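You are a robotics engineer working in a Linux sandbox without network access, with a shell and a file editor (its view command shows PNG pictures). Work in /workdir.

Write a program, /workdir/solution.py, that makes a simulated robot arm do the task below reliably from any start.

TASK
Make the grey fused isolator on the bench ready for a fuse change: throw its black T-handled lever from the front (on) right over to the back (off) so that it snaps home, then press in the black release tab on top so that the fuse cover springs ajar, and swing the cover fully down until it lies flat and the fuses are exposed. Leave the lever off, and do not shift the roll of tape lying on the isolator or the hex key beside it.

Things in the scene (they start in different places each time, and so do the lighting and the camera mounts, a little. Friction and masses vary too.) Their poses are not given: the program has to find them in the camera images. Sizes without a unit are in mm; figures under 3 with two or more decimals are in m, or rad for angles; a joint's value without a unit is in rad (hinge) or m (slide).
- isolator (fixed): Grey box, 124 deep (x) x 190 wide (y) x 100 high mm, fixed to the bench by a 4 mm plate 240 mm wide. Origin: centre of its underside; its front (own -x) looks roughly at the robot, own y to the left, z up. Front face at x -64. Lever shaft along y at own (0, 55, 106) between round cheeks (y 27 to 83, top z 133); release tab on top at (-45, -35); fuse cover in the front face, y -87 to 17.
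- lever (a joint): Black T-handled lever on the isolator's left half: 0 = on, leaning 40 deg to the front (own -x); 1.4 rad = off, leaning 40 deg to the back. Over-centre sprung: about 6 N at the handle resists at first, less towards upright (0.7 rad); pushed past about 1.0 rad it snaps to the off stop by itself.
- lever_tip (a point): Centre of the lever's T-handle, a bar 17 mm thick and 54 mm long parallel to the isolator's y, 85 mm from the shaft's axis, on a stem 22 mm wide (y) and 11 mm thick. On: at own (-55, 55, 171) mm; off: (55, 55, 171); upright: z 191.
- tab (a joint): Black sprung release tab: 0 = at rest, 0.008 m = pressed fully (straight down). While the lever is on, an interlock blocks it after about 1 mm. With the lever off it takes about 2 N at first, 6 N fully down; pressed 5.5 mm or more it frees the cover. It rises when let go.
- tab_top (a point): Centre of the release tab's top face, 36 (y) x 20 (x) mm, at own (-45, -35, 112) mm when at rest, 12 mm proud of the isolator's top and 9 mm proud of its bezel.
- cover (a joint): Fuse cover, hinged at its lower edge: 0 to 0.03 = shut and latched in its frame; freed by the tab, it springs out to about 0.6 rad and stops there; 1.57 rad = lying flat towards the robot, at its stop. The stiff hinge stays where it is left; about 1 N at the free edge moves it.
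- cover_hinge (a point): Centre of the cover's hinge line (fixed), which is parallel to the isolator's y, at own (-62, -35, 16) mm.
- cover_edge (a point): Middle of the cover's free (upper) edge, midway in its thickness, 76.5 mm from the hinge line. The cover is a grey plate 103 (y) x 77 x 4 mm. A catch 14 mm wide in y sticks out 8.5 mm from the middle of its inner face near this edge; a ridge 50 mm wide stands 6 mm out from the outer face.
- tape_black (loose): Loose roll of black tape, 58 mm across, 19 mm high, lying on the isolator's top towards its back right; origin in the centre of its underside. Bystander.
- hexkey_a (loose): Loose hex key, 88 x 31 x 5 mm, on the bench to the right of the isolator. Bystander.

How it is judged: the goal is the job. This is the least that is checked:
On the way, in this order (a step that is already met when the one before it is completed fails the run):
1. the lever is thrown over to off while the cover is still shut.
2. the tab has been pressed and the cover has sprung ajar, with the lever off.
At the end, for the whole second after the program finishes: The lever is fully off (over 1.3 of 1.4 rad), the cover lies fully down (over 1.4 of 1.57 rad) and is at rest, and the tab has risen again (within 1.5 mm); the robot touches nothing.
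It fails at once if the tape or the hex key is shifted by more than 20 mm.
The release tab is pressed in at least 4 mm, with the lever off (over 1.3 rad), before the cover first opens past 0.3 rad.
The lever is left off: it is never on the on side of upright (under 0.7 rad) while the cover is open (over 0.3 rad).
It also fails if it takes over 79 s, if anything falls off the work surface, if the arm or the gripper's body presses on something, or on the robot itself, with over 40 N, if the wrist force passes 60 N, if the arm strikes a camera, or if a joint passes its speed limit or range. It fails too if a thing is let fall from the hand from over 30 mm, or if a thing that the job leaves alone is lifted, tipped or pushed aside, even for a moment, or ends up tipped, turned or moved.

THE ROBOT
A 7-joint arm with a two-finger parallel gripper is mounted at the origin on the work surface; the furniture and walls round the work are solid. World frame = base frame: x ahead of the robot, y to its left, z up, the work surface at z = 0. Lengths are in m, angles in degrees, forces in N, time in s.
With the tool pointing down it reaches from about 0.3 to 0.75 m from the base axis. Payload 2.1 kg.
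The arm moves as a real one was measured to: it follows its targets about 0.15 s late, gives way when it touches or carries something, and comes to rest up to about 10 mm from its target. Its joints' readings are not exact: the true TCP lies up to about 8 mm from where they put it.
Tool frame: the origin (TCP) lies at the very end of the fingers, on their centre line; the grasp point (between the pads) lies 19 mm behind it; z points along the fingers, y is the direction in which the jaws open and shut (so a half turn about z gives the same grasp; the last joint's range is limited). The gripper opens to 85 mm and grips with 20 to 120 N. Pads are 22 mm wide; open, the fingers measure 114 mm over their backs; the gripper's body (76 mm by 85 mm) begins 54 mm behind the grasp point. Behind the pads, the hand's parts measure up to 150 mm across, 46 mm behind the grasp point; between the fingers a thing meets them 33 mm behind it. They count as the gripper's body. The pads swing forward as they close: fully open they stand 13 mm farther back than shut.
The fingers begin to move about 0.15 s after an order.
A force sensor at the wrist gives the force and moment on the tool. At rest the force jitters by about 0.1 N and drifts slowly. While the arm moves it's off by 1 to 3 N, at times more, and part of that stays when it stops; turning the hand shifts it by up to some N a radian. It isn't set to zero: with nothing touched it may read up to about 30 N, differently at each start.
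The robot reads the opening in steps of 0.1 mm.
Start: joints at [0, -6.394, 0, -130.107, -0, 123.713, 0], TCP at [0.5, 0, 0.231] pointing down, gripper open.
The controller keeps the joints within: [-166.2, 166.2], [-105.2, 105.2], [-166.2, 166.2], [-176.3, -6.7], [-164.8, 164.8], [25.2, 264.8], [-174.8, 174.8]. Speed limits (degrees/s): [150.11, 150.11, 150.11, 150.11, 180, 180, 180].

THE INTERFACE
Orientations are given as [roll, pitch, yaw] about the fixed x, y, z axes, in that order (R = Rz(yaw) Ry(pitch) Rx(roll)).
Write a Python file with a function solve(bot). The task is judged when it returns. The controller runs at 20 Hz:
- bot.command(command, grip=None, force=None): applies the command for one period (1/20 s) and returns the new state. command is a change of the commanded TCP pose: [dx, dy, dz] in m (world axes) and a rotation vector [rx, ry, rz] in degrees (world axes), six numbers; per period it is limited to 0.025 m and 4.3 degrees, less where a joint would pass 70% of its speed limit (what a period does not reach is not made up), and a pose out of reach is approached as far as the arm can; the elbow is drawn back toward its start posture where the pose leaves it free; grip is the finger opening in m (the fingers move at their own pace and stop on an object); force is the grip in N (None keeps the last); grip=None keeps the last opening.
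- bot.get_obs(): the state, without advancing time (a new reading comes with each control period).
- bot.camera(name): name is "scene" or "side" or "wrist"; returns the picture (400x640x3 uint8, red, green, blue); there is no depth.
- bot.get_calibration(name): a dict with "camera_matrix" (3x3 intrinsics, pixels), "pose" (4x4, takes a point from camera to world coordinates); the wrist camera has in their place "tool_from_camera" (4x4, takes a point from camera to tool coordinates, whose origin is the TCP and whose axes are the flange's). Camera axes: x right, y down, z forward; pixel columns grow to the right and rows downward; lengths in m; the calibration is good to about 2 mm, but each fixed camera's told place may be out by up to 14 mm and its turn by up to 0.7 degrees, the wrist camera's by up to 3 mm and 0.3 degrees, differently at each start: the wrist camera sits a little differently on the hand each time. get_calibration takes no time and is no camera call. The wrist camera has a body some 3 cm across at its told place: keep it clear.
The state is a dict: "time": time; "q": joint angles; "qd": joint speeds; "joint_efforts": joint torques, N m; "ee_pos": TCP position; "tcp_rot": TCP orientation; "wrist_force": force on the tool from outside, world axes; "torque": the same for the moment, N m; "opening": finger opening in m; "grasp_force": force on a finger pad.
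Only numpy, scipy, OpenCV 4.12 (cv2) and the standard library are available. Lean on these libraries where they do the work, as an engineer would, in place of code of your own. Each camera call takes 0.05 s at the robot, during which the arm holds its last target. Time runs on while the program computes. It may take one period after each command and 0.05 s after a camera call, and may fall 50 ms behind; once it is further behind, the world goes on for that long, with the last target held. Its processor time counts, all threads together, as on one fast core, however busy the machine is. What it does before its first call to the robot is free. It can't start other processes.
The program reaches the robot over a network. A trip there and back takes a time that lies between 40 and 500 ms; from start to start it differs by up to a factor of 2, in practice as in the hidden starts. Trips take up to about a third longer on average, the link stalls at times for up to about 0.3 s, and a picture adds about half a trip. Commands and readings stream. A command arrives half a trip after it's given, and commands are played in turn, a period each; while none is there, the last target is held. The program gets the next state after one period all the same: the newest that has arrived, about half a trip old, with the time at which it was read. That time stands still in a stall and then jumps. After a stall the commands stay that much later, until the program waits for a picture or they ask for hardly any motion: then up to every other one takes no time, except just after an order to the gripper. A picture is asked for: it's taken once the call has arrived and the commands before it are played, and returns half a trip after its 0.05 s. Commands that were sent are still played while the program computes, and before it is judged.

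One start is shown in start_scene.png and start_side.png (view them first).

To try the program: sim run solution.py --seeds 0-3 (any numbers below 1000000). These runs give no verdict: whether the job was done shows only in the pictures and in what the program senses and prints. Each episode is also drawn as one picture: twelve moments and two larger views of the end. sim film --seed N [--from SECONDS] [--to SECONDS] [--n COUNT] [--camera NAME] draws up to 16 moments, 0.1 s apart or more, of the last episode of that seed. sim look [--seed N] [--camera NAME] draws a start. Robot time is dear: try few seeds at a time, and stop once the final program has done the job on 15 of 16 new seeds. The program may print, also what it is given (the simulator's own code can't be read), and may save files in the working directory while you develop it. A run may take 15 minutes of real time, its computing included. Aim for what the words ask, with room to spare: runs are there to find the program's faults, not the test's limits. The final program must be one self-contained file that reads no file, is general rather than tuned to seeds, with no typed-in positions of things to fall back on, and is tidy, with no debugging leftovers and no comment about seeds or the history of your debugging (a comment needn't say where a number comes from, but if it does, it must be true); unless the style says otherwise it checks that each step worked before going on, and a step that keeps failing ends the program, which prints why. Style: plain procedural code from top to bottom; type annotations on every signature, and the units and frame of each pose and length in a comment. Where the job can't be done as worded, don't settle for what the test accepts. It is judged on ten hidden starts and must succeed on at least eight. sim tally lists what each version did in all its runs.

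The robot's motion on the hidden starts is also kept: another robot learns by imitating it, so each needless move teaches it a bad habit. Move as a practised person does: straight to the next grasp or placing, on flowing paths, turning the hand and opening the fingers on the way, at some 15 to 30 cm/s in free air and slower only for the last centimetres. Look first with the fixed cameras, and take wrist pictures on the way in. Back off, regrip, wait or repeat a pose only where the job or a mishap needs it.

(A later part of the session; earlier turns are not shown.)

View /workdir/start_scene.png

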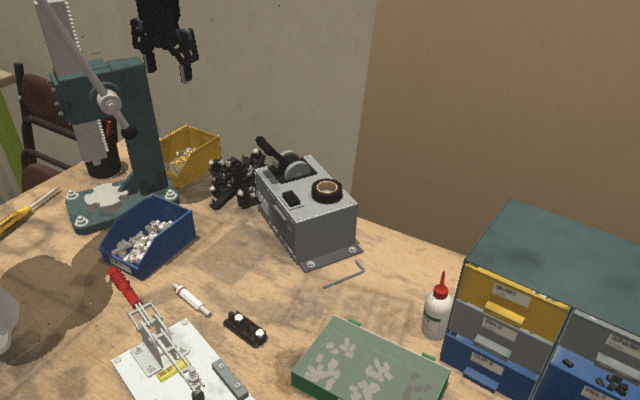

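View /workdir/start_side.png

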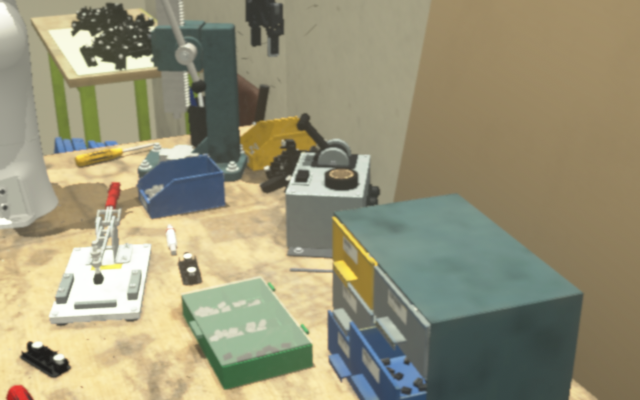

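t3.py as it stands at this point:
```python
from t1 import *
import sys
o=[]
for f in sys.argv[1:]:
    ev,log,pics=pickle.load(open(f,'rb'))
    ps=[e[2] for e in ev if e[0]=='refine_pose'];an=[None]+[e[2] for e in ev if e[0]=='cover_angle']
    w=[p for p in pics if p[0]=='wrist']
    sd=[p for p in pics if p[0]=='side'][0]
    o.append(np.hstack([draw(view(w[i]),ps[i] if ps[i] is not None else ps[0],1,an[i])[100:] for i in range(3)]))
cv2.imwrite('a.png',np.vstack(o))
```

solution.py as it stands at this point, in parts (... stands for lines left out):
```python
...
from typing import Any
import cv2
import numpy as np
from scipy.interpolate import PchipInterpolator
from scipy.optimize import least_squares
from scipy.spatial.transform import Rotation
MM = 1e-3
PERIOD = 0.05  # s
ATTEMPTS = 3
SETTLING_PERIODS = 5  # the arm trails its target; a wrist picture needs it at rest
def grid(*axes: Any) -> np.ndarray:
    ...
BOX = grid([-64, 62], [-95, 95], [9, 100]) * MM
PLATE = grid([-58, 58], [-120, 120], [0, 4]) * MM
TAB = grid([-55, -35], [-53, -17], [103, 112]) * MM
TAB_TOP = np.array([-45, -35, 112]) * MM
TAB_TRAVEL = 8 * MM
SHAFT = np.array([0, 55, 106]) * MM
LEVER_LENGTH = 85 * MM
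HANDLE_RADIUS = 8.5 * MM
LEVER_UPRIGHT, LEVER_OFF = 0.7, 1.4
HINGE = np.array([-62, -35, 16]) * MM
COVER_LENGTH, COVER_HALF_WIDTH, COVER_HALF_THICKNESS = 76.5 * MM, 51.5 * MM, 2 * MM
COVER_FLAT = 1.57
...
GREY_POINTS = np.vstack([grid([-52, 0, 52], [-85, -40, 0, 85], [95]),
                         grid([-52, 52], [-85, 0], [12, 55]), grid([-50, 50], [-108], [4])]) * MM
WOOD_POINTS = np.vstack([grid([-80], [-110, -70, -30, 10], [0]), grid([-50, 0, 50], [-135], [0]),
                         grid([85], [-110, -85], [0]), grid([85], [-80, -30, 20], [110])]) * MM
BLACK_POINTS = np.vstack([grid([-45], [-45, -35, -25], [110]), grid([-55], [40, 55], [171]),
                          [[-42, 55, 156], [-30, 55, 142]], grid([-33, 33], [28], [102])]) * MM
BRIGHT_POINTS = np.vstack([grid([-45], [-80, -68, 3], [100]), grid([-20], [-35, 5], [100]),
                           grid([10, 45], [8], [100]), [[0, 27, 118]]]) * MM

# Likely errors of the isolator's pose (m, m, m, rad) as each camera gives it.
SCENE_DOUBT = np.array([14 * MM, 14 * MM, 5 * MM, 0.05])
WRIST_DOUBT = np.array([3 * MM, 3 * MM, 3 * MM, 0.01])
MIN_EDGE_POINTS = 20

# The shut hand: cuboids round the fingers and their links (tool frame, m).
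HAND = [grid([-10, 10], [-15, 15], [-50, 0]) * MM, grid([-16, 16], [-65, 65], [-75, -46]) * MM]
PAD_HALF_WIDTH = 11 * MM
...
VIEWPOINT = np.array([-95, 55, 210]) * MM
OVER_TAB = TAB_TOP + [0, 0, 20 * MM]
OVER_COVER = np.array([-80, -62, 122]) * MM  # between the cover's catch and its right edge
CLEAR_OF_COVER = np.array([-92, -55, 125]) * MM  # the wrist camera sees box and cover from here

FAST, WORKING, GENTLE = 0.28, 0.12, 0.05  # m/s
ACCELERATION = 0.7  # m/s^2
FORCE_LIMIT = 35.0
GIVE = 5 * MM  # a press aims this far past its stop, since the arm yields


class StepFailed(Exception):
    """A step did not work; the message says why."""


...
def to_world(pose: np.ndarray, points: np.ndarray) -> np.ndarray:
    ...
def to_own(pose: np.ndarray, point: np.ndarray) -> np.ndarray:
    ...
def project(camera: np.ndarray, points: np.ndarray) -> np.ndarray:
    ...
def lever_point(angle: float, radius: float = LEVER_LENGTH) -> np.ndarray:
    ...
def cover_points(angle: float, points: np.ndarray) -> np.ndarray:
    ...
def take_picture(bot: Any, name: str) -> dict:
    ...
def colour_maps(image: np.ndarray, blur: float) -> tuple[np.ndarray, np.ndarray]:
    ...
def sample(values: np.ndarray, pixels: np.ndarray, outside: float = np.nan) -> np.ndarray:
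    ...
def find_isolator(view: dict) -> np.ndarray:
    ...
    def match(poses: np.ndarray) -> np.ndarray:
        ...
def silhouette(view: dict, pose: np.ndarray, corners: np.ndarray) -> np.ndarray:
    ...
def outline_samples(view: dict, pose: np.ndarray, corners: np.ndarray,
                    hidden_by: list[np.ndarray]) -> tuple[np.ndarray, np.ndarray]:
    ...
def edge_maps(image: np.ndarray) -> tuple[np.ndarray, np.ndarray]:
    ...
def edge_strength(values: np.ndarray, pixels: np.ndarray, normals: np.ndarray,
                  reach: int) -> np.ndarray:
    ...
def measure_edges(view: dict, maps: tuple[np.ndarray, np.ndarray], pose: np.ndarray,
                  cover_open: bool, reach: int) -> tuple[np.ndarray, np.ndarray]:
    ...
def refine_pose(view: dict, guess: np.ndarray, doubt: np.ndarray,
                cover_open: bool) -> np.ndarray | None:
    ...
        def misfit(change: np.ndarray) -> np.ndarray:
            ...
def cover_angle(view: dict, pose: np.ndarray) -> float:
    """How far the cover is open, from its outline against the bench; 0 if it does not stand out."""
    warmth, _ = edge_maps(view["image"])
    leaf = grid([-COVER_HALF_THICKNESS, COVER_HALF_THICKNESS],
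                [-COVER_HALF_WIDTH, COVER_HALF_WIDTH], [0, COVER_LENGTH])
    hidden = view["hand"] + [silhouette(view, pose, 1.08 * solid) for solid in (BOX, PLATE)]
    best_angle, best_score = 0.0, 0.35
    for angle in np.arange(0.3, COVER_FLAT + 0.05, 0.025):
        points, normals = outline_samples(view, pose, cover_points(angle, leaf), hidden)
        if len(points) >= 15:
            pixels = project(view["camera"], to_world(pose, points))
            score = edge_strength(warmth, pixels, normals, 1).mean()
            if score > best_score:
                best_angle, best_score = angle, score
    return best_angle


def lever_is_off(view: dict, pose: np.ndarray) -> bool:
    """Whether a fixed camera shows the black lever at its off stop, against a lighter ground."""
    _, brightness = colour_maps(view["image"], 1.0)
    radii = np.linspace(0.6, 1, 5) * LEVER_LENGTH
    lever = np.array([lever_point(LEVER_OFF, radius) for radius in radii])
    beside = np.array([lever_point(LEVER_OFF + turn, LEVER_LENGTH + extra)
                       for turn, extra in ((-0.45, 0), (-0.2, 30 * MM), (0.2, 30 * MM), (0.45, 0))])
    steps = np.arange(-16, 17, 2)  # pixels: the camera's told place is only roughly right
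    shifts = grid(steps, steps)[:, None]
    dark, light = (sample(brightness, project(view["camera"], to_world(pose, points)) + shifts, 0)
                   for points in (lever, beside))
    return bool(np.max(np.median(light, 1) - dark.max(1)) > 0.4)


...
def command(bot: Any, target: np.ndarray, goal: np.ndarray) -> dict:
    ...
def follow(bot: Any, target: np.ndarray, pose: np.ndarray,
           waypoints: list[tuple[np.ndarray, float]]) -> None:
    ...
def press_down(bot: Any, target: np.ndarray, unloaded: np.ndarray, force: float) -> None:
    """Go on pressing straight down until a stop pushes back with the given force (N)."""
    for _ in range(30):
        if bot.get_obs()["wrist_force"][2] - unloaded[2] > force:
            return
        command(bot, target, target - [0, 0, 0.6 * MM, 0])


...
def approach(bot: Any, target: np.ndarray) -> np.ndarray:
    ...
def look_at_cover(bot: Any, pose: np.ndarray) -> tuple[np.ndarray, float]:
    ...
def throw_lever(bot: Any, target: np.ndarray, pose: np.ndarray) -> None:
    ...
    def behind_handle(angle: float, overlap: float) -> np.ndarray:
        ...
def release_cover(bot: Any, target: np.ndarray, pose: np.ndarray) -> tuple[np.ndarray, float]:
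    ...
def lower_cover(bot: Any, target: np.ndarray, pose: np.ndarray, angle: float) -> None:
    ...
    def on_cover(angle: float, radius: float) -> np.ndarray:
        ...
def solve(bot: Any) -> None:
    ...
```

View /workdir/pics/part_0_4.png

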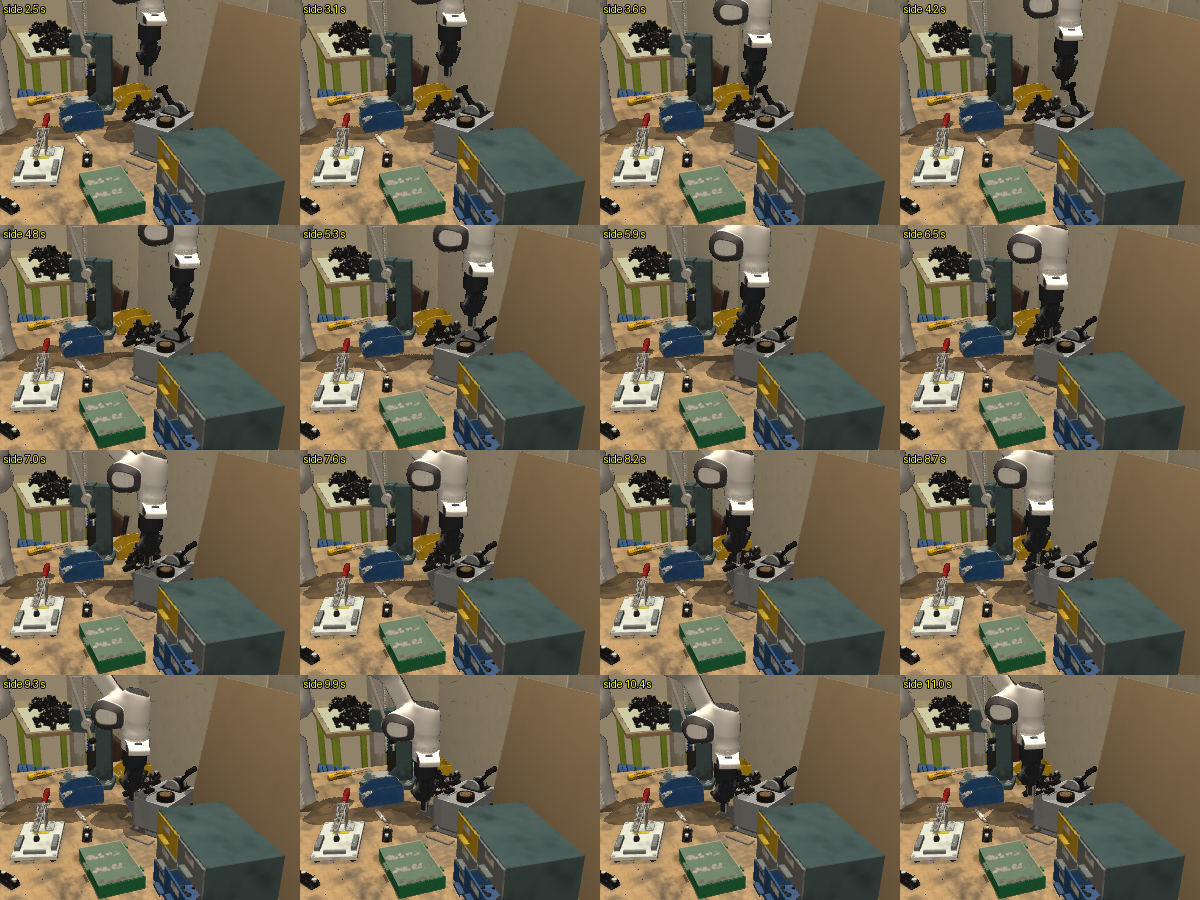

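```bash
cd /workdir; python3 - <<'E'
s=open('solution.py').read()
def rep(a,b):
    global s
    assert s.count(a)==1,a
    s=s.replace(a,b)
rep("score = edge_strength(warmth, pixels, normals, 1).mean()","score = (edge_strength(warmth, pixels, normals, 3) * closeness).max(1).mean()")
rep("    best_angle, best_score = 0.0, 0.35\n","    closeness = 1 - 0.15 * np.abs(np.arange(-3, 4))  # weight of an edge so many pixels away\n    best_angle, best_score = 0.0, 0.35\n")
rep("GIVE = 5 * MM","GIVE = 2.5 * MM");rep("0.6 * MM, 0])","0.5 * MM, 0])");rep("for _ in range(30):","for _ in range(40):")
rep("dark.max(1)) > 0.4)","dark.max(1)) > 0.55)");rep("< 0.68","< 0.65");rep("64 * MM]","61 * MM]")
open('solution.py','w').write(s)
t=open('t4.py').read().replace("0.68","0.65").replace("M=types","src=src.replace('= 0.0, 0.35','= 0.0, 0.0')\nM=types")
open('t4.py','w').write(t)
E
python3 t4.py data/r*.pkl | grep -v "lever F"; mv data/r*.pkl data/old;  cat solution.py harness.py > dev.py; for s in 31 10 14; do sim run dev.py --seeds $s; done; python3 t4.py data/r*.pkl | head -6; python3 t3.py data/r*.pkl
```

View /workdir/a.png

```text
match 0.89 agree 0.89/93 lever 1.42 agree 0.75/77 cover 0.55 sc 0.68 agree 0.71/55 cover 1.65 sc 0.77 
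match 0.84 agree 0.95/103 lever 1.11 agree 0.84/62 cover 0.58 sc 0.71 agree 0.86/56 cover 1.60 sc 0.96 
match 0.86 agree 0.82/105 lever 1.35 agree 0.79/62 cover 0.55 sc 0.61 agree 0.76/54 cover 1.60 sc 0.92 
match 0.93 agree 0.99/82 lever 1.52 agree 0.90/62 cover 0.58 sc 0.71 agree 0.89/54 cover 1.58 sc 0.96 
negatives
match 0.84 agree 0.92/102 lever 0.01 agree 0.86/99 cover 0.60 sc 0.11 
match 0.87 agree 0.85/91 lever 0.02 agree 0.73/90 cover 0.30 sc 0.12 
match 0.93 agree 1.00/77 lever 0.22 agree 0.89/81 cover 0.48 sc 0.10 
match 0.79 match 0.90 match 0.85 match 0.91 match 0.82 match 0.92 match 0.87 match 0.86 match 0.85 match 0.89 match 0.93 match 0.89 match 0.81 match 0.86 match 0.91 match 0.88 match 0.93 match 0.88 match 0.83 match 0.89 match 0.92 match 0.75 match 0.94 match 0.87 
seed 31: ran (12.82 s)
  peaks (forces smoothed over 0.04 s; joint_speed as a share of its limit): {'wrist_N': 11.64, 'joint_speed': 0.24}
  printed:
    find_isolator 0.23 [ 0.5    -0.415   0.     -0.6528]
    refine_pose 2.42 [ 0.5011 -0.4246  0.0028 -0.7023]
    lever_is_off 5.42 1.0
    press_down 6.72 
    refine_pose 8.04 [ 0.5031 -0.4238  0.0043 -0.6974]
    cover_angle 8.04 0.6
    press_down 9.89 
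    refine_pose 11.42 [ 0.501  -0.4245  0.0023 -0.6915]
    cover_angle 11.42 1.575
    Done: the lever is off and the cover lies flat.
    data/r2179389.pkl
seed 31 drawn, picture: /workdir/pics/film_16_31.png
1 run
seed 10: ran (12.41 s, 0.08 s of it while the program computed)
  peaks (forces smoothed over 0.04 s; joint_speed as a share of its limit): {'wrist_N': 11.13, 'joint_speed': 0.32}
  printed:
    find_isolator 0.29 [ 0.515 -0.393  0.    -0.951]
    refine_pose 2.42 [ 0.504  -0.412   0.0016 -0.9494]
    lever_is_off 5.43 1.0
    press_down 6.59 
    refine_pose 7.94 [ 0.5053 -0.4114  0.0023 -0.9392]
    cover_angle 7.94 0.6
    press_down 9.59 
    refine_pose 11.02 [ 0.5045 -0.4125  0.0011 -0.9296]
    cover_angle 11.02 1.6
    Done: the lever is off and the cover lies flat.
    data/r2179826.pkl
seed 10 drawn, picture: /workdir/pics/film_17_10.png
1 run
seed 14: ran (12.42 s, 0.06 s of it while the program computed)
  peaks (forces smoothed over 0.04 s; joint_speed as a share of its limit): {'wrist_N': 11.47, 'joint_speed': 0.21}
  printed:
    find_isolator 0.3 [ 0.492  -0.367   0.     -0.4029]
    refine_pose 2.33 [ 0.4973 -0.3902  0.0026 -0.3919]
    lever_is_off 5.35 1.0
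    press_down 6.62 
    refine_pose 7.91 [ 0.4988 -0.3878  0.0039 -0.3919]
    cover_angle 7.91 0.575
    press_down 9.61 
    refine_pose 11.04 [ 0.4984 -0.3893  0.0031 -0.3781]
    cover_angle 11.04 1.6
    Done: the lever is off and the cover lies flat.
    data/r2180201.pkl
seed 14 drawn, picture: /workdir/pics/film_18_14.png
1 run
match 0.76 agree 0.92/106 lever 1.23 agree 0.84/63 cover 0.60 sc 0.69 agree 0.69/58 cover 1.58 sc 0.93 
     lever F 6.9 xmax 21.0 tab [-51. -34. 107.] 11.5 gap [-89. -56.  79.] sweepF 3.8 stop [-126.  -57.   20.] 7.8
match 0.80 agree 0.89/107 lever 0.87 agree 0.81/63 cover 0.60 sc 0.70 agree 0.93/56 cover 1.63 sc 0.86 
     lever F 5.9 xmax 21.0 tab [-52. -35. 108.] 11.1 gap [-92. -59.  77.] sweepF 4.3 stop [-128.  -58.   21.] 13.3
match 0.82 agree 0.90/88 lever 1.62 agree 0.85/65 cover 0.58 sc 0.68 agree 0.75/56 cover 1.63 sc 0.78 
     lever F 7.4 xmax 20.0 tab [-52. -35. 106.] 11.8 gap [-89. -56.  74.] sweepF 4.9 stop [-127.  -58.   19.] 8.2
```

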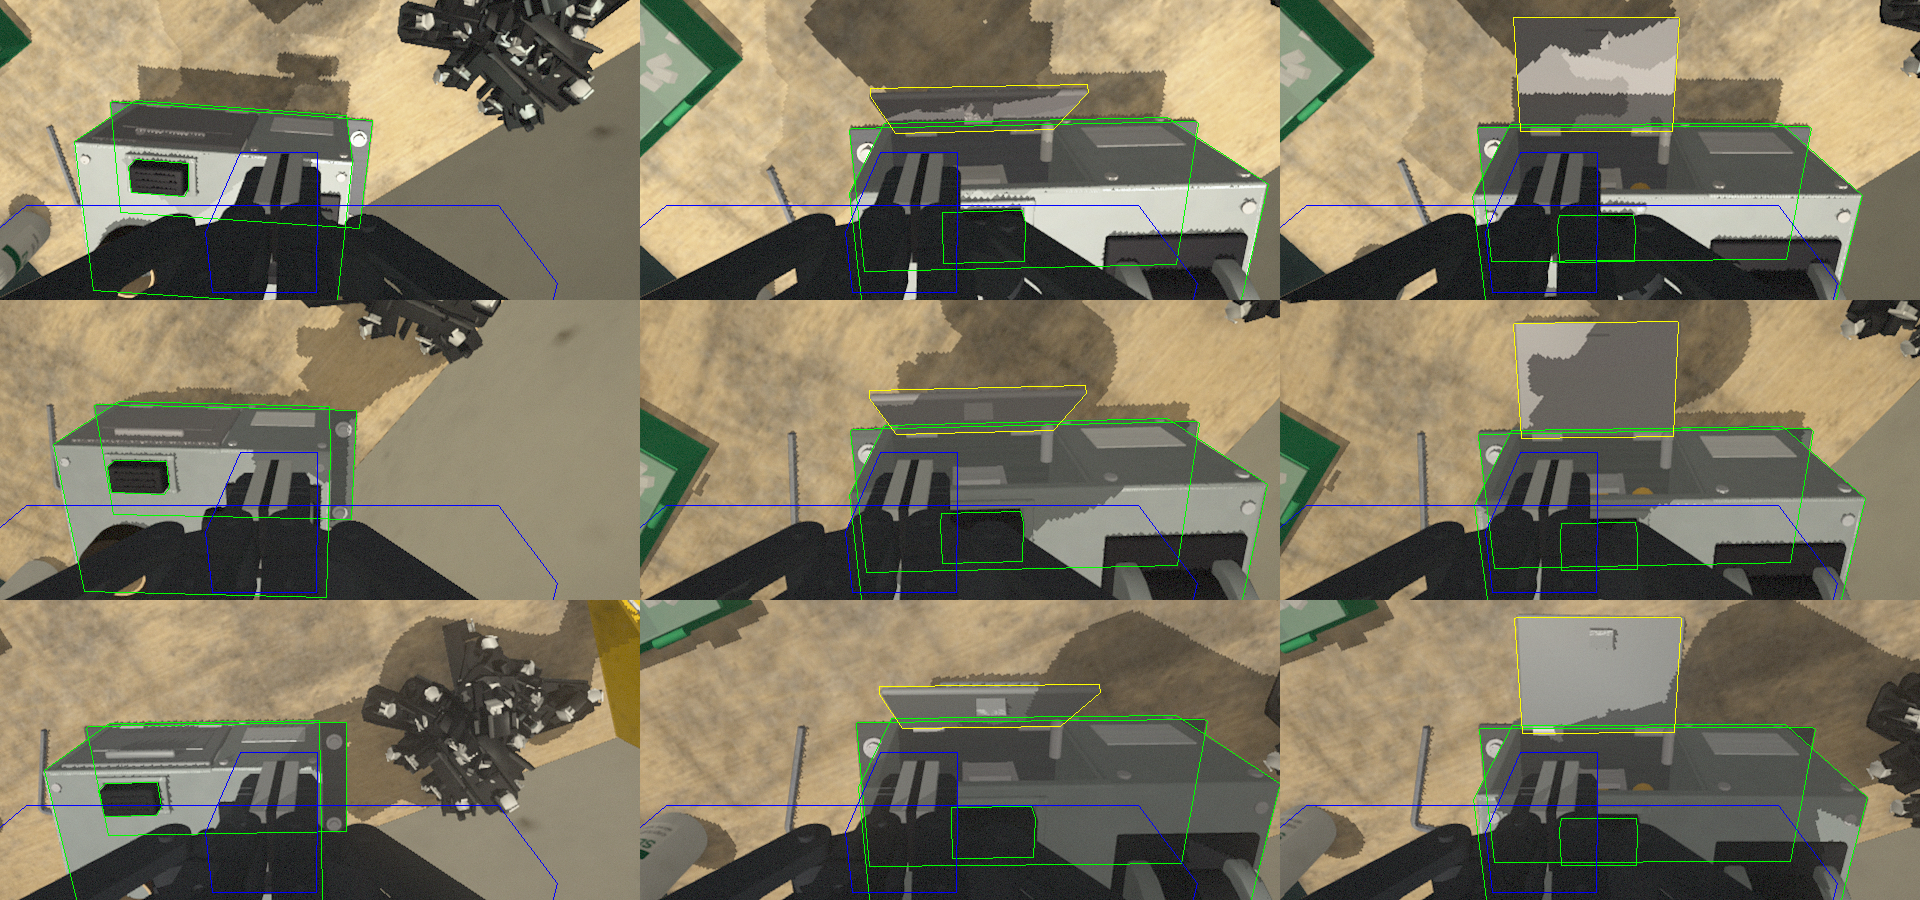

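```bash
cd /workdir; sed -i 's/np.array(\[14 \* MM, 14 \* MM/np.array([16 * MM, 16 * MM/' solution.py; mv data/r*.pkl data/old; cat solution.py - harness.py > dev.py <<'E'
def _spoil(n,bad):
    f=globals()[n];c=[0]
    def g(*a,**k):
        c[0]+=1;x=f(*a,**k);return bad.get(c[0],x)
    globals()[n]=g
_spoil('refine_pose',{1:None});_spoil('lever_is_off',{1:False});_spoil('cover_angle',{1:0.,3:1.2})
E
sim run dev.py --seeds 6; sed -n '1,85p;255,420p' solution.py; awk 'length>100' solution.py
```

```text
seed 6: ran (24.42 s, 0.05 s of it while the program computed)
  peaks (forces smoothed over 0.04 s; joint_speed as a share of its limit): {'wrist_N': 15.08, 'joint_speed': 0.26}
  printed:
    find_isolator 0.26 [ 0.485  -0.37    0.     -0.7317]
    refine_pose 2.38 
    refine_pose 3.42 [ 0.4753 -0.3907  0.0044 -0.7667]
    lever_is_off 6.47 0.0
    lever_is_off 9.94 1.0
    press_down 11.34 
    refine_pose 12.69 [ 0.4743 -0.3916  0.0052 -0.7685]
    cover_angle 12.69 0.0
    press_down 15.14 
    refine_pose 16.44 [ 0.4744 -0.3917  0.0057 -0.7688]
    cover_angle 16.44 0.6
    press_down 18.74 
    refine_pose 20.15 [ 0.475  -0.3917  0.0054 -0.7557]
    cover_angle 20.15 1.2
    press_down 21.67 
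    refine_pose 23.05 [ 0.4752 -0.3918  0.0047 -0.7522]
    cover_angle 23.05 1.6
    Done: the lever is off and the cover lies flat.
    data/r2181149.pkl
seed 6 drawn, picture: /workdir/pics/film_19_6.png
1 run
"""Make the fused isolator ready for a fuse change: lever off, tab pressed, cover down.

The scene camera finds the isolator roughly and the wrist camera refines that on the way in.
All three steps are pushes with the shut fingertips, the hand pointing down, square to the box.

Frames: "world" is the robot's base frame; "own" is the isolator's (origin in the centre of its
underside, x to its back, y to its left, z up). A "pose" is [x, y, z, yaw] in the world, in m and
rad. Lengths are in m, angles in rad, speeds in m/s and forces in N unless marked otherwise.
"""
from typing import Any

import cv2
import numpy as np
from scipy.interpolate import PchipInterpolator
from scipy.optimize import least_squares
from scipy.spatial.transform import Rotation

MM = 1e-3
PERIOD = 0.05  # s
ATTEMPTS = 3
SETTLING_PERIODS = 5  # the arm trails its target; a wrist picture needs it at rest


def grid(*axes: Any) -> np.ndarray:
    """Every combination of the axes' values, one per row, in their units."""
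    return np.stack(np.meshgrid(*axes, indexing="ij"), -1).reshape(-1, len(axes))


# The isolator: corners of cuboids and single points (own frame, m).
BOX = grid([-64, 62], [-95, 95], [9, 100]) * MM
PLATE = grid([-58, 58], [-120, 120], [0, 4]) * MM
TAB = grid([-55, -35], [-53, -17], [103, 112]) * MM
TAB_TOP = np.array([-45, -35, 112]) * MM
TAB_TRAVEL = 8 * MM
SHAFT = np.array([0, 55, 106]) * MM
LEVER_LENGTH = 85 * MM
HANDLE_RADIUS = 8.5 * MM
LEVER_UPRIGHT, LEVER_OFF = 0.7, 1.4
HINGE = np.array([-62, -35, 16]) * MM
COVER_LENGTH, COVER_HALF_WIDTH, COVER_HALF_THICKNESS = 76.5 * MM, 51.5 * MM, 2 * MM
COVER_FLAT = 1.57

# Points that look grey, wooden, black and bright from the scene camera (own frame, m).
GREY_POINTS = np.vstack([grid([-52, 0, 52], [-85, -40, 0, 85], [95]),
                         grid([-52, 52], [-85, 0], [12, 55]), grid([-50, 50], [-108], [4])]) * MM
WOOD_POINTS = np.vstack([grid([-80], [-110, -70, -30, 10], [0]), grid([-50, 0, 50], [-135], [0]),
                         grid([85], [-110, -85], [0]), grid([85], [-80, -30, 20], [110])]) * MM
BLACK_POINTS = np.vstack([grid([-45], [-45, -35, -25], [110]), grid([-55], [40, 55], [171]),
                          [[-42, 55, 156], [-30, 55, 142]], grid([-33, 33], [28], [102])]) * MM
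BRIGHT_POINTS = np.vstack([grid([-45], [-80, -68, 3], [100]), grid([-20], [-35, 5], [100]),
                           grid([10, 45], [8], [100]), [[0, 27, 118]]]) * MM

# Likely errors of the isolator's pose (m, m, m, rad) as each camera gives it.
SCENE_DOUBT = np.array([16 * MM, 16 * MM, 5 * MM, 0.05])
WRIST_DOUBT = np.array([3 * MM, 3 * MM, 3 * MM, 0.01])
MIN_EDGE_POINTS = 20

# The shut hand: cuboids round the fingers and their links (tool frame, m).
HAND = [grid([-10, 10], [-15, 15], [-50, 0]) * MM, grid([-16, 16], [-65, 65], [-75, -46]) * MM]
PAD_HALF_WIDTH = 11 * MM

# Places of the fingertips (own frame, m).
VIEWPOINT = np.array([-95, 55, 210]) * MM
OVER_TAB = TAB_TOP + [0, 0, 20 * MM]
OVER_COVER = np.array([-80, -62, 122]) * MM  # between the cover's catch and its right edge
CLEAR_OF_COVER = np.array([-92, -55, 125]) * MM  # the wrist camera sees box and cover from here

FAST, WORKING, GENTLE = 0.28, 0.12, 0.05  # m/s
ACCELERATION = 0.7  # m/s^2
FORCE_LIMIT = 35.0
GIVE = 2.5 * MM  # a press aims this far past its stop, since the arm yields


class StepFailed(Exception):
    """A step did not work; the message says why."""


# ---------------------------------------------------------------- geometry

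def to_world(pose: np.ndarray, points: np.ndarray) -> np.ndarray:
    """Own points (n x 3, m) in the world (m), for one pose or for each of a stack of poses."""
    x, y, z, yaw = np.moveaxis(pose[..., None], -2, 0)
    cos, sin = np.cos(yaw), np.sin(yaw)
    px, py, pz = points.T
    return np.stack([x + cos * px - sin * py, y + sin * px + cos * py, z + pz], -1)
            return np.append(jacobian[seen] @ change - shifts, (pose + change - guess) / doubt)

        fit = least_squares(misfit, np.zeros(4), loss="cauchy", x_scale=MM)
        pose = pose + fit.x
    agreement = np.sum(np.abs(fit.fun[:-4]) < 1.5) / len(seen)
    return pose if agreement > 0.45 else None


def cover_angle(view: dict, pose: np.ndarray) -> float:
    """How far the cover is open, from its outline against the bench; 0 if it does not stand out."""
    warmth, _ = edge_maps(view["image"])
    leaf = grid([-COVER_HALF_THICKNESS, COVER_HALF_THICKNESS],
                [-COVER_HALF_WIDTH, COVER_HALF_WIDTH], [0, COVER_LENGTH])
    hidden = view["hand"] + [silhouette(view, pose, 1.08 * solid) for solid in (BOX, PLATE)]
    closeness = 1 - 0.15 * np.abs(np.arange(-3, 4))  # weight of an edge so many pixels away
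    best_angle, best_score = 0.0, 0.35
    for angle in np.arange(0.3, COVER_FLAT + 0.05, 0.025):
        points, normals = outline_samples(view, pose, cover_points(angle, leaf), hidden)
        if len(points) >= 15:
            pixels = project(view["camera"], to_world(pose, points))
            score = (edge_strength(warmth, pixels, normals, 3) * closeness).max(1).mean()
            if score > best_score:
                best_angle, best_score = angle, score
    return best_angle


def lever_is_off(view: dict, pose: np.ndarray) -> bool:
    """Whether a fixed camera shows the black lever at its off stop, against a lighter ground."""
    _, brightness = colour_maps(view["image"], 1.0)
    radii = np.linspace(0.6, 1, 5) * LEVER_LENGTH
    lever = np.array([lever_point(LEVER_OFF, radius) for radius in radii])
    beside = np.array([lever_point(LEVER_OFF + turn, LEVER_LENGTH + extra)
                       for turn, extra in ((-0.45, 0), (-0.2, 30 * MM), (0.2, 30 * MM), (0.45, 0))])
    steps = np.arange(-16, 17, 2)  # pixels: the camera's told place is only roughly right
    shifts = grid(steps, steps)[:, None]
    dark, light = (sample(brightness, project(view["camera"], to_world(pose, points)) + shifts, 0)
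                   for points in (lever, beside))
    return bool(np.max(np.median(light, 1) - dark.max(1)) > 0.55)


# ---------------------------------------------------------------- motion

def command(bot: Any, target: np.ndarray, goal: np.ndarray) -> dict:
    """Move the hand's target pose to a nearby goal pose in one period, fingers shut."""
    change = goal - target
    target[:] = goal
    return bot.command([*change[:3], 0, 0, np.degrees(change[3])], grip=0.0)


def follow(bot: Any, target: np.ndarray, pose: np.ndarray,
           waypoints: list[tuple[np.ndarray, float]]) -> None:
    """Lead the fingertips smoothly through waypoints (own frame, m; speed there, m/s) to a stop,
    turning the hand square to the isolator. `target` is the commanded pose, kept up to date."""
    knots = np.array([to_own(pose, target[:3])] + [point for point, _ in waypoints])
    chords = np.append(0, np.linalg.norm(np.diff(knots, axis=0), axis=1).clip(1e-5).cumsum())
    stations = np.linspace(0, chords[-1], 300)
    points = to_world(pose, PchipInterpolator(chords, knots)(stations))
    distance = np.append(0, np.linalg.norm(np.diff(points, axis=0), axis=1).cumsum())
    limit = np.interp(stations, chords[1:], [speed for _, speed in waypoints])
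    limit[[0, -1]] = 0
    speed = np.sqrt(np.min(limit ** 2 + 2 * ACCELERATION * np.abs(distance[:, None] - distance), 1))
    times = np.append(0, np.cumsum(2 * np.diff(distance) / (speed[1:] + speed[:-1])))
    path = np.column_stack([points, np.interp(distance, distance[[0, -1]], [target[3], pose[3]])])
    unloaded = bot.get_obs()["wrist_force"]
    sent = [target.copy()]
    for moment in np.linspace(0, times[-1], int(times[-1] / PERIOD) + 2)[1:]:
        sent.append(np.array([np.interp(moment, times, column) for column in path.T]))
        force = np.linalg.norm(command(bot, target, sent[-1])["wrist_force"] - unloaded)
        if force > FORCE_LIMIT:
            for goal in sent[::-1][:20]:
                command(bot, target, goal)
            raise StepFailed(f"the hand met something with {force:.0f} N and backed off")


def press_down(bot: Any, target: np.ndarray, unloaded: np.ndarray, force: float) -> None:
    """Go on pressing straight down until a stop pushes back with the given force (N)."""
    for _ in range(40):
        if bot.get_obs()["wrist_force"][2] - unloaded[2] > force:
            return
        command(bot, target, target - [0, 0, 0.5 * MM, 0])


# ---------------------------------------------------------------- the steps

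def approach(bot: Any, target: np.ndarray) -> np.ndarray:
    """Bring the hand in front of the lever and return the isolator's pose as seen from there."""
    rough = find_isolator(take_picture(bot, "scene"))
    # Swing round the base first, so that the hand draws in only once it is clear of the start.
    middle = (target[:3] + to_world(rough, VIEWPOINT[None])[0]) / 2  # world, m
    middle[:2] *= max(1, np.hypot(*target[:2]) / np.hypot(*middle[:2]))
    for attempt in range(ATTEMPTS):
        way_in = [] if attempt else [(to_own(rough, middle), FAST)]
        viewpoint = VIEWPOINT + attempt * np.array([5, -30, 15]) * MM
        follow(bot, target, rough, way_in + [(viewpoint, FAST)])
        pose = refine_pose(take_picture(bot, "wrist"), rough, SCENE_DOUBT, cover_open=False)
        if pose is not None:
            return pose
    raise StepFailed("the wrist camera does not find the isolator where the scene camera saw it")


def look_at_cover(bot: Any, pose: np.ndarray) -> tuple[np.ndarray, float]:
    """The isolator's pose, renewed if enough of its outline shows, and the cover's angle."""
    view = take_picture(bot, "wrist")
    renewed = refine_pose(view, pose, WRIST_DOUBT, cover_open=True)
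    pose = pose if renewed is None else renewed
    return pose, cover_angle(view, pose)


def throw_lever(bot: Any, target: np.ndarray, pose: np.ndarray) -> None:
    """Sweep the handle over along its arc with the side of the fingers; end over the tab."""
    def behind_handle(angle: float, overlap: float) -> np.ndarray:
        """Fingertips (own frame, m) that touch the handle and reach `overlap` (m) below it."""
        return lever_point(angle) - [HANDLE_RADIUS + PAD_HALF_WIDTH, 0, overlap]

    for attempt in range(ATTEMPTS):
        way_in = [(OVER_TAB + np.array([-55, 0, 30]) * MM, FAST)] if attempt else []
        # The fingers rise a little faster than the handle, so that friction helps it up.
        follow(bot, target, pose, way_in + [
            (behind_handle(0, 20 * MM) + np.array([-20, 0, 10]) * MM, 0.15),
            (behind_handle(0, 20 * MM) + np.array([-10, 0, -4]) * MM, 0.07),
            (behind_handle(0, 20 * MM), 0.07),
            (behind_handle(0.3, 16 * MM), WORKING),
            (behind_handle(0.7, 14 * MM), WORKING),
            (behind_handle(1.2 + 0.05 * attempt, 12 * MM), WORKING)])
        follow(bot, target, pose, [(OVER_TAB + np.array([15, 20, 18]) * MM, FAST), (OVER_TAB, 0.15)])
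        if lever_is_off(take_picture(bot, "side"), pose):
            return
    raise StepFailed("the lever does not stay at its off stop")


def release_cover(bot: Any, target: np.ndarray, pose: np.ndarray) -> tuple[np.ndarray, float]:
    """Press the tab home; return the isolator's pose anew and the angle the cover sprang to."""
    for attempt in range(ATTEMPTS):
        unloaded = bot.get_obs()["wrist_force"]
        way_in = [(OVER_TAB, WORKING)] if attempt else []
        follow(bot, target, pose, way_in + [(TAB_TOP + [0, 0, 6 * MM], 0.08), (TAB_TOP, GENTLE),
                                            (TAB_TOP - [0, 0, TAB_TRAVEL + GIVE], GENTLE)])
        press_down(bot, target, unloaded, 8.0 + 4.0 * attempt)
        follow(bot, target, pose, [(TAB_TOP + [0, 0, 12 * MM], 0.15), (OVER_COVER, 0.2)])
        pose, angle = look_at_cover(bot, pose)
        if angle > 0.4:
            return pose, angle
    raise StepFailed("the cover does not spring ajar when the tab is pressed")


def lower_cover(bot: Any, target: np.ndarray, pose: np.ndarray, angle: float) -> None:
    """Reach in behind the cover's free edge, sweep it down to its stop and lift the hand clear."""
    def on_cover(angle: float, radius: float) -> np.ndarray:
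        """Fingertips (own frame, m) whose front edge meets the inner face at a radius (m)."""
        touched = cover_points(angle, np.array([COVER_HALF_THICKNESS, 0, radius]))
        return np.array([touched[0] + PAD_HALF_WIDTH, OVER_COVER[1], touched[2]])

    for _ in range(ATTEMPTS):
        unloaded = bot.get_obs()["wrist_force"]
        # The fingers slide outward as they go, so that friction helps the cover open.
        sweep = [on_cover(*stage) for stage in
                 np.linspace([min(angle, 1.3), 61 * MM], [COVER_FLAT, 73 * MM], 5)]
        follow(bot, target, pose, [(sweep[0] + np.array([2, 0, 20]) * MM, 0.15),
                                   *zip(sweep, (0.08, WORKING, WORKING, WORKING, GENTLE)),
                                   (sweep[-1] - [0, 0, GIVE], GENTLE)])
        press_down(bot, target, unloaded, 4.0)
        follow(bot, target, pose, [(sweep[-1] + np.array([3, 0, 45]) * MM, FAST),
                                   (CLEAR_OF_COVER, 0.2)])
        pose, angle = look_at_cover(bot, pose)
        if angle > 1.44:
            return
    poses = (best[:, None] + grid(12 * MM * steps, 12 * MM * steps, [0], 0.12 * steps)).reshape(-1, 4)
        follow(bot, target, pose, [(OVER_TAB + np.array([15, 20, 18]) * MM, FAST), (OVER_TAB, 0.15)])
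```

```bash
cd /workdir; python3 - <<'E'
s=open('solution.py').read()
s=s.replace('''    poses = (best[:, None] + grid(12 * MM * steps, 12 * MM * steps, [0], 0.12 * steps)).reshape(-1, 4)
''','''    nudges = grid(12 * MM * steps, 12 * MM * steps, [0], 0.12 * steps)
    poses = (best[:, None] + nudges).reshape(-1, 4)
''').replace('''[(OVER_TAB + np.array([15, 20, 18]) * MM, FAST), (OVER_TAB, 0.15)])''','''[(OVER_TAB + np.array([15, 20, 18]) * MM, FAST),
                                   (OVER_TAB, 0.15)])''').replace("FORCE_LIMIT = 35.0\n","FORCE_LIMIT = 35.0  # N\n").replace("# a press aims this far","# m; a press aims this far")
open('solution.py','w').write(s)
E
sim run solution.py --seeds 100-107
```

```text
seed 100: ran (12.92 s, 0.06 s of it while the program computed)
  peaks (forces smoothed over 0.04 s; joint_speed as a share of its limit): {'wrist_N': 11.23, 'joint_speed': 0.33}
  printed:
    Done: the lever is off and the cover lies flat.
seed 101: ran (12.8 s, 0.09 s of it while the program computed)
  peaks (forces smoothed over 0.04 s; joint_speed as a share of its limit): {'wrist_N': 11.38, 'joint_speed': 0.22}
  printed:
    Done: the lever is off and the cover lies flat.
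seed 102: ran (12.19 s, 0.06 s of it while the program computed)
  peaks (forces smoothed over 0.04 s; joint_speed as a share of its limit): {'wrist_N': 15.14, 'joint_speed': 0.25}
  printed:
    Done: the lever is off and the cover lies flat.
seed 103: ran (12.97 s)
  peaks (forces smoothed over 0.04 s; joint_speed as a share of its limit): {'wrist_N': 12.47, 'joint_speed': 0.21}
  printed:
    Done: the lever is off and the cover lies flat.
seed 104: ran (13.07 s)
  peaks (forces smoothed over 0.04 s; joint_speed as a share of its limit): {'wrist_N': 11.42, 'joint_speed': 0.31}
  printed:
    Done: the lever is off and the cover lies flat.
seed 105: ran (13.24 s, 0.07 s of it while the program computed)
  peaks (forces smoothed over 0.04 s; joint_speed as a share of its limit): {'wrist_N': 11.72, 'joint_speed': 0.24}
  printed:
    Done: the lever is off and the cover lies flat.
seed 106: ran (13.05 s, 0.1 s of it while the program computed)
  peaks (forces smoothed over 0.04 s; joint_speed as a share of its limit): {'wrist_N': 10.98, 'joint_speed': 0.25}
  printed:
    Done: the lever is off and the cover lies flat.
seed 107: ran (12.49 s, 0.07 s of it while the program computed)
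  peaks (forces smoothed over 0.04 s; joint_speed as a share of its limit): {'wrist_N': 15.23, 'joint_speed': 0.22}
  printed:
    Done: the lever is off and the cover lies flat.
seed 100 drawn, picture: /workdir/pics/film_27_100.png
seed 101 drawn, picture: /workdir/pics/film_27_101.png
seed 102 drawn, picture: /workdir/pics/film_27_102.png
seed 103 drawn, picture: /workdir/pics/film_27_103.png
seed 104 drawn, picture: /workdir/pics/film_27_104.png
seed 105 drawn, picture: /workdir/pics/film_27_105.png
seed 106 drawn, picture: /workdir/pics/film_27_106.png
seed 107 drawn, picture: /workdir/pics/film_27_107.png
8 run
```

```bash
cd /workdir; sim run solution.py --seeds 108-115 | grep -v drawn; sim tally solution.py; python3 - <<'E'
import cv2,glob,numpy as np
for name,rng in(('a',range(100,108)),('b',range(108,116))):
    o=[]
    for s in rng:
        im=cv2.imread(glob.glob(f'pics/film_*_{s}.png')[0])
        z=lambda c:cv2.resize(c[60:180,110:230],(280,280),interpolation=cv2.INTER_CUBIC)
        o.append(np.hstack([z(im[0:225,0:300]),z(im[450:675,900:1200]),im[760:1040,740:1100]]))
    cv2.imwrite(name+'.png',np.vstack([np.hstack(o[i:i+2]) for i in range(0,8,2)]))
E
```

View /workdir/a.png

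View /workdir/b.png

```text
seed 108: ran (13.17 s, 0.07 s of it while the program computed)
  peaks (forces smoothed over 0.04 s; joint_speed as a share of its limit): {'wrist_N': 12.66, 'joint_speed': 0.27}
  printed:
    Done: the lever is off and the cover lies flat.
seed 109: ran (12.48 s, 0.07 s of it while the program computed)
  peaks (forces smoothed over 0.04 s; joint_speed as a share of its limit): {'wrist_N': 10.81, 'joint_speed': 0.27}
  printed:
    Done: the lever is off and the cover lies flat.
seed 110: ran (13.82 s, 0.07 s of it while the program computed)
  peaks (forces smoothed over 0.04 s; joint_speed as a share of its limit): {'wrist_N': 11.74, 'joint_speed': 0.24}
  printed:
    Done: the lever is off and the cover lies flat.
seed 111: ran (13.47 s, 0.08 s of it while the program computed)
  peaks (forces smoothed over 0.04 s; joint_speed as a share of its limit): {'wrist_N': 12.65, 'joint_speed': 0.22}
  printed:
    Done: the lever is off and the cover lies flat.
seed 112: ran (12.07 s, 0.07 s of it while the program computed)
  peaks (forces smoothed over 0.04 s; joint_speed as a share of its limit): {'wrist_N': 11.01, 'joint_speed': 0.3}
  printed:
    Done: the lever is off and the cover lies flat.
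seed 113: ran (13.03 s, 0.07 s of it while the program computed)
  peaks (forces smoothed over 0.04 s; joint_speed as a share of its limit): {'wrist_N': 12.0, 'joint_speed': 0.26}
  printed:
    Done: the lever is off and the cover lies flat.
seed 114: ran (12.16 s, 0.06 s of it while the program computed)
  peaks (forces smoothed over 0.04 s; joint_speed as a share of its limit): {'wrist_N': 12.77, 'joint_speed': 0.28}
  printed:
    Done: the lever is off and the cover lies flat.
seed 115: ran (12.19 s, 0.13 s of it while the program computed)
  peaks (forces smoothed over 0.04 s; joint_speed as a share of its limit): {'wrist_N': 15.38, 'joint_speed': 0.22}
  printed:
    Done: the lever is off and the cover lies flat.
8 run
version 1, probe.py: 4 runs, on seeds 0-3; peak wrist force 0 N, highest fall 0 mm, largest shift of a thing to be left alone 0 mm
version 2, probe2.py: 3 runs, on seeds 0-2; peak wrist force 1 N, highest fall 0 mm, largest shift of a thing to be left alone 0 mm
version 3, dev.py: 2 runs, on seeds 0-1; peak wrist force 7 N, highest fall 0 mm, largest shift of a thing to be left alone 0 mm
version 4, dev.py: 2 runs, on seeds 0-1; peak wrist force 12 N, highest fall 0 mm, largest shift of a thing to be left alone 0 mm
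version 5, dev.py: 4 runs, on seeds 2-5; peak wrist force 17 N, highest fall 0 mm, largest shift of a thing to be left alone 0 mm
version 6, dev.py: 3 runs, on seeds 10,14,31; peak wrist force 12 N, highest fall 0 mm, largest shift of a thing to be left alone 0 mm
version 7, dev.py: 1 runs, on seeds 6; peak wrist force 15 N, highest fall 0 mm, largest shift of a thing to be left alone 0 mm
version 8, solution.py as it stands: 16 runs, on seeds 100-115; peak wrist force 15 N, highest fall 0 mm, largest shift of a thing to be left alone 0 mm
```

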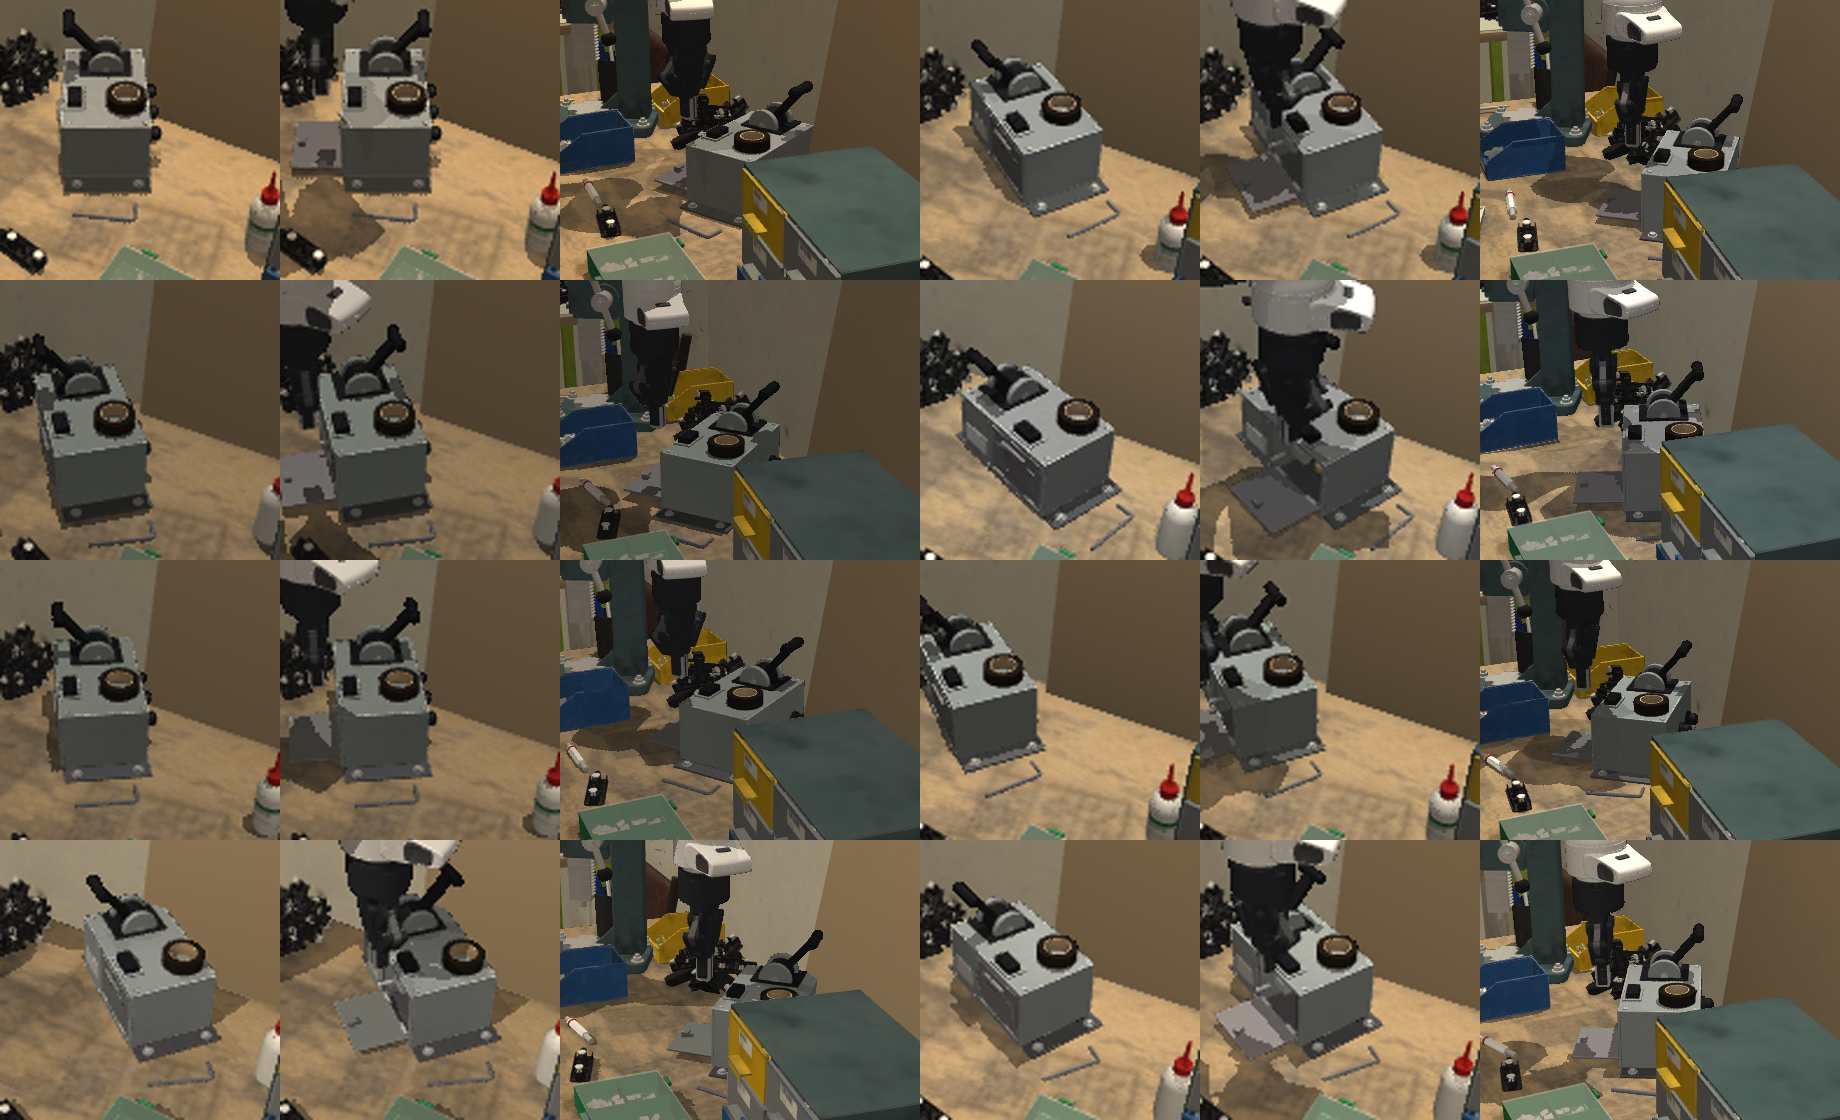

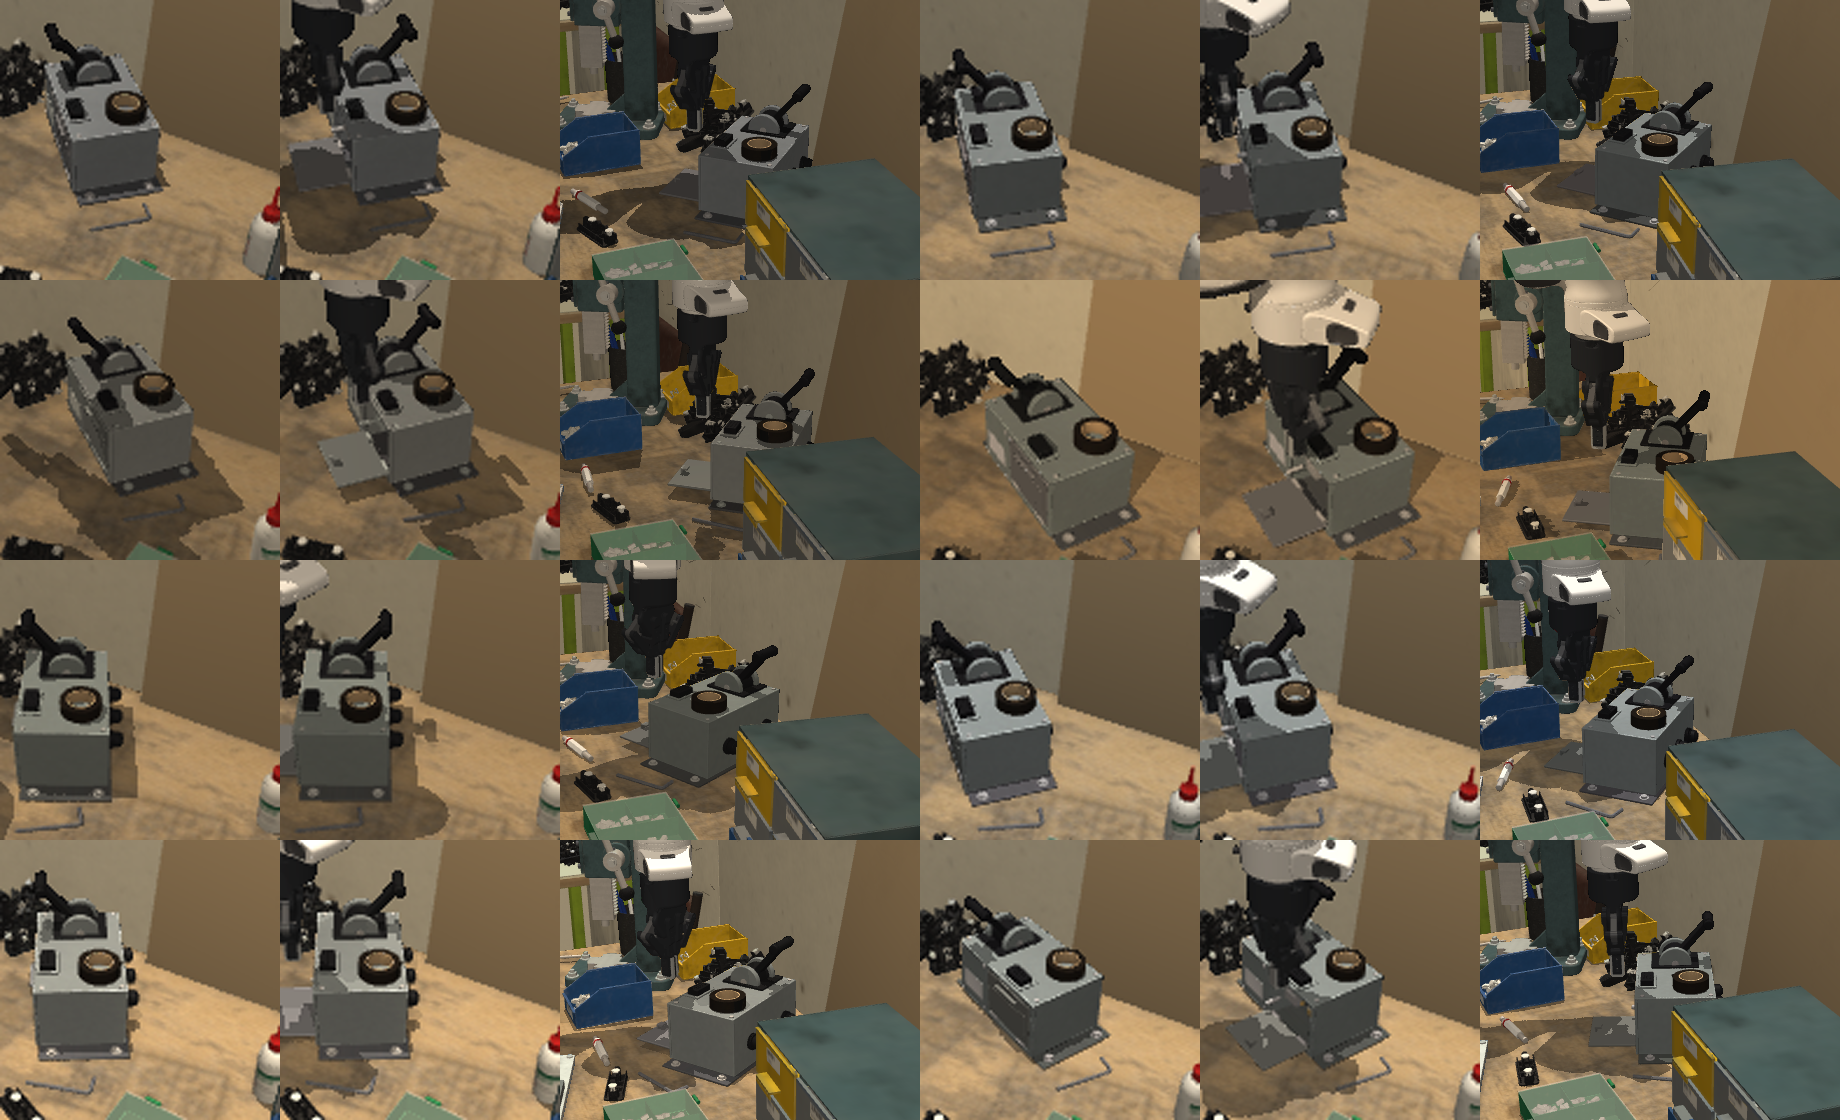

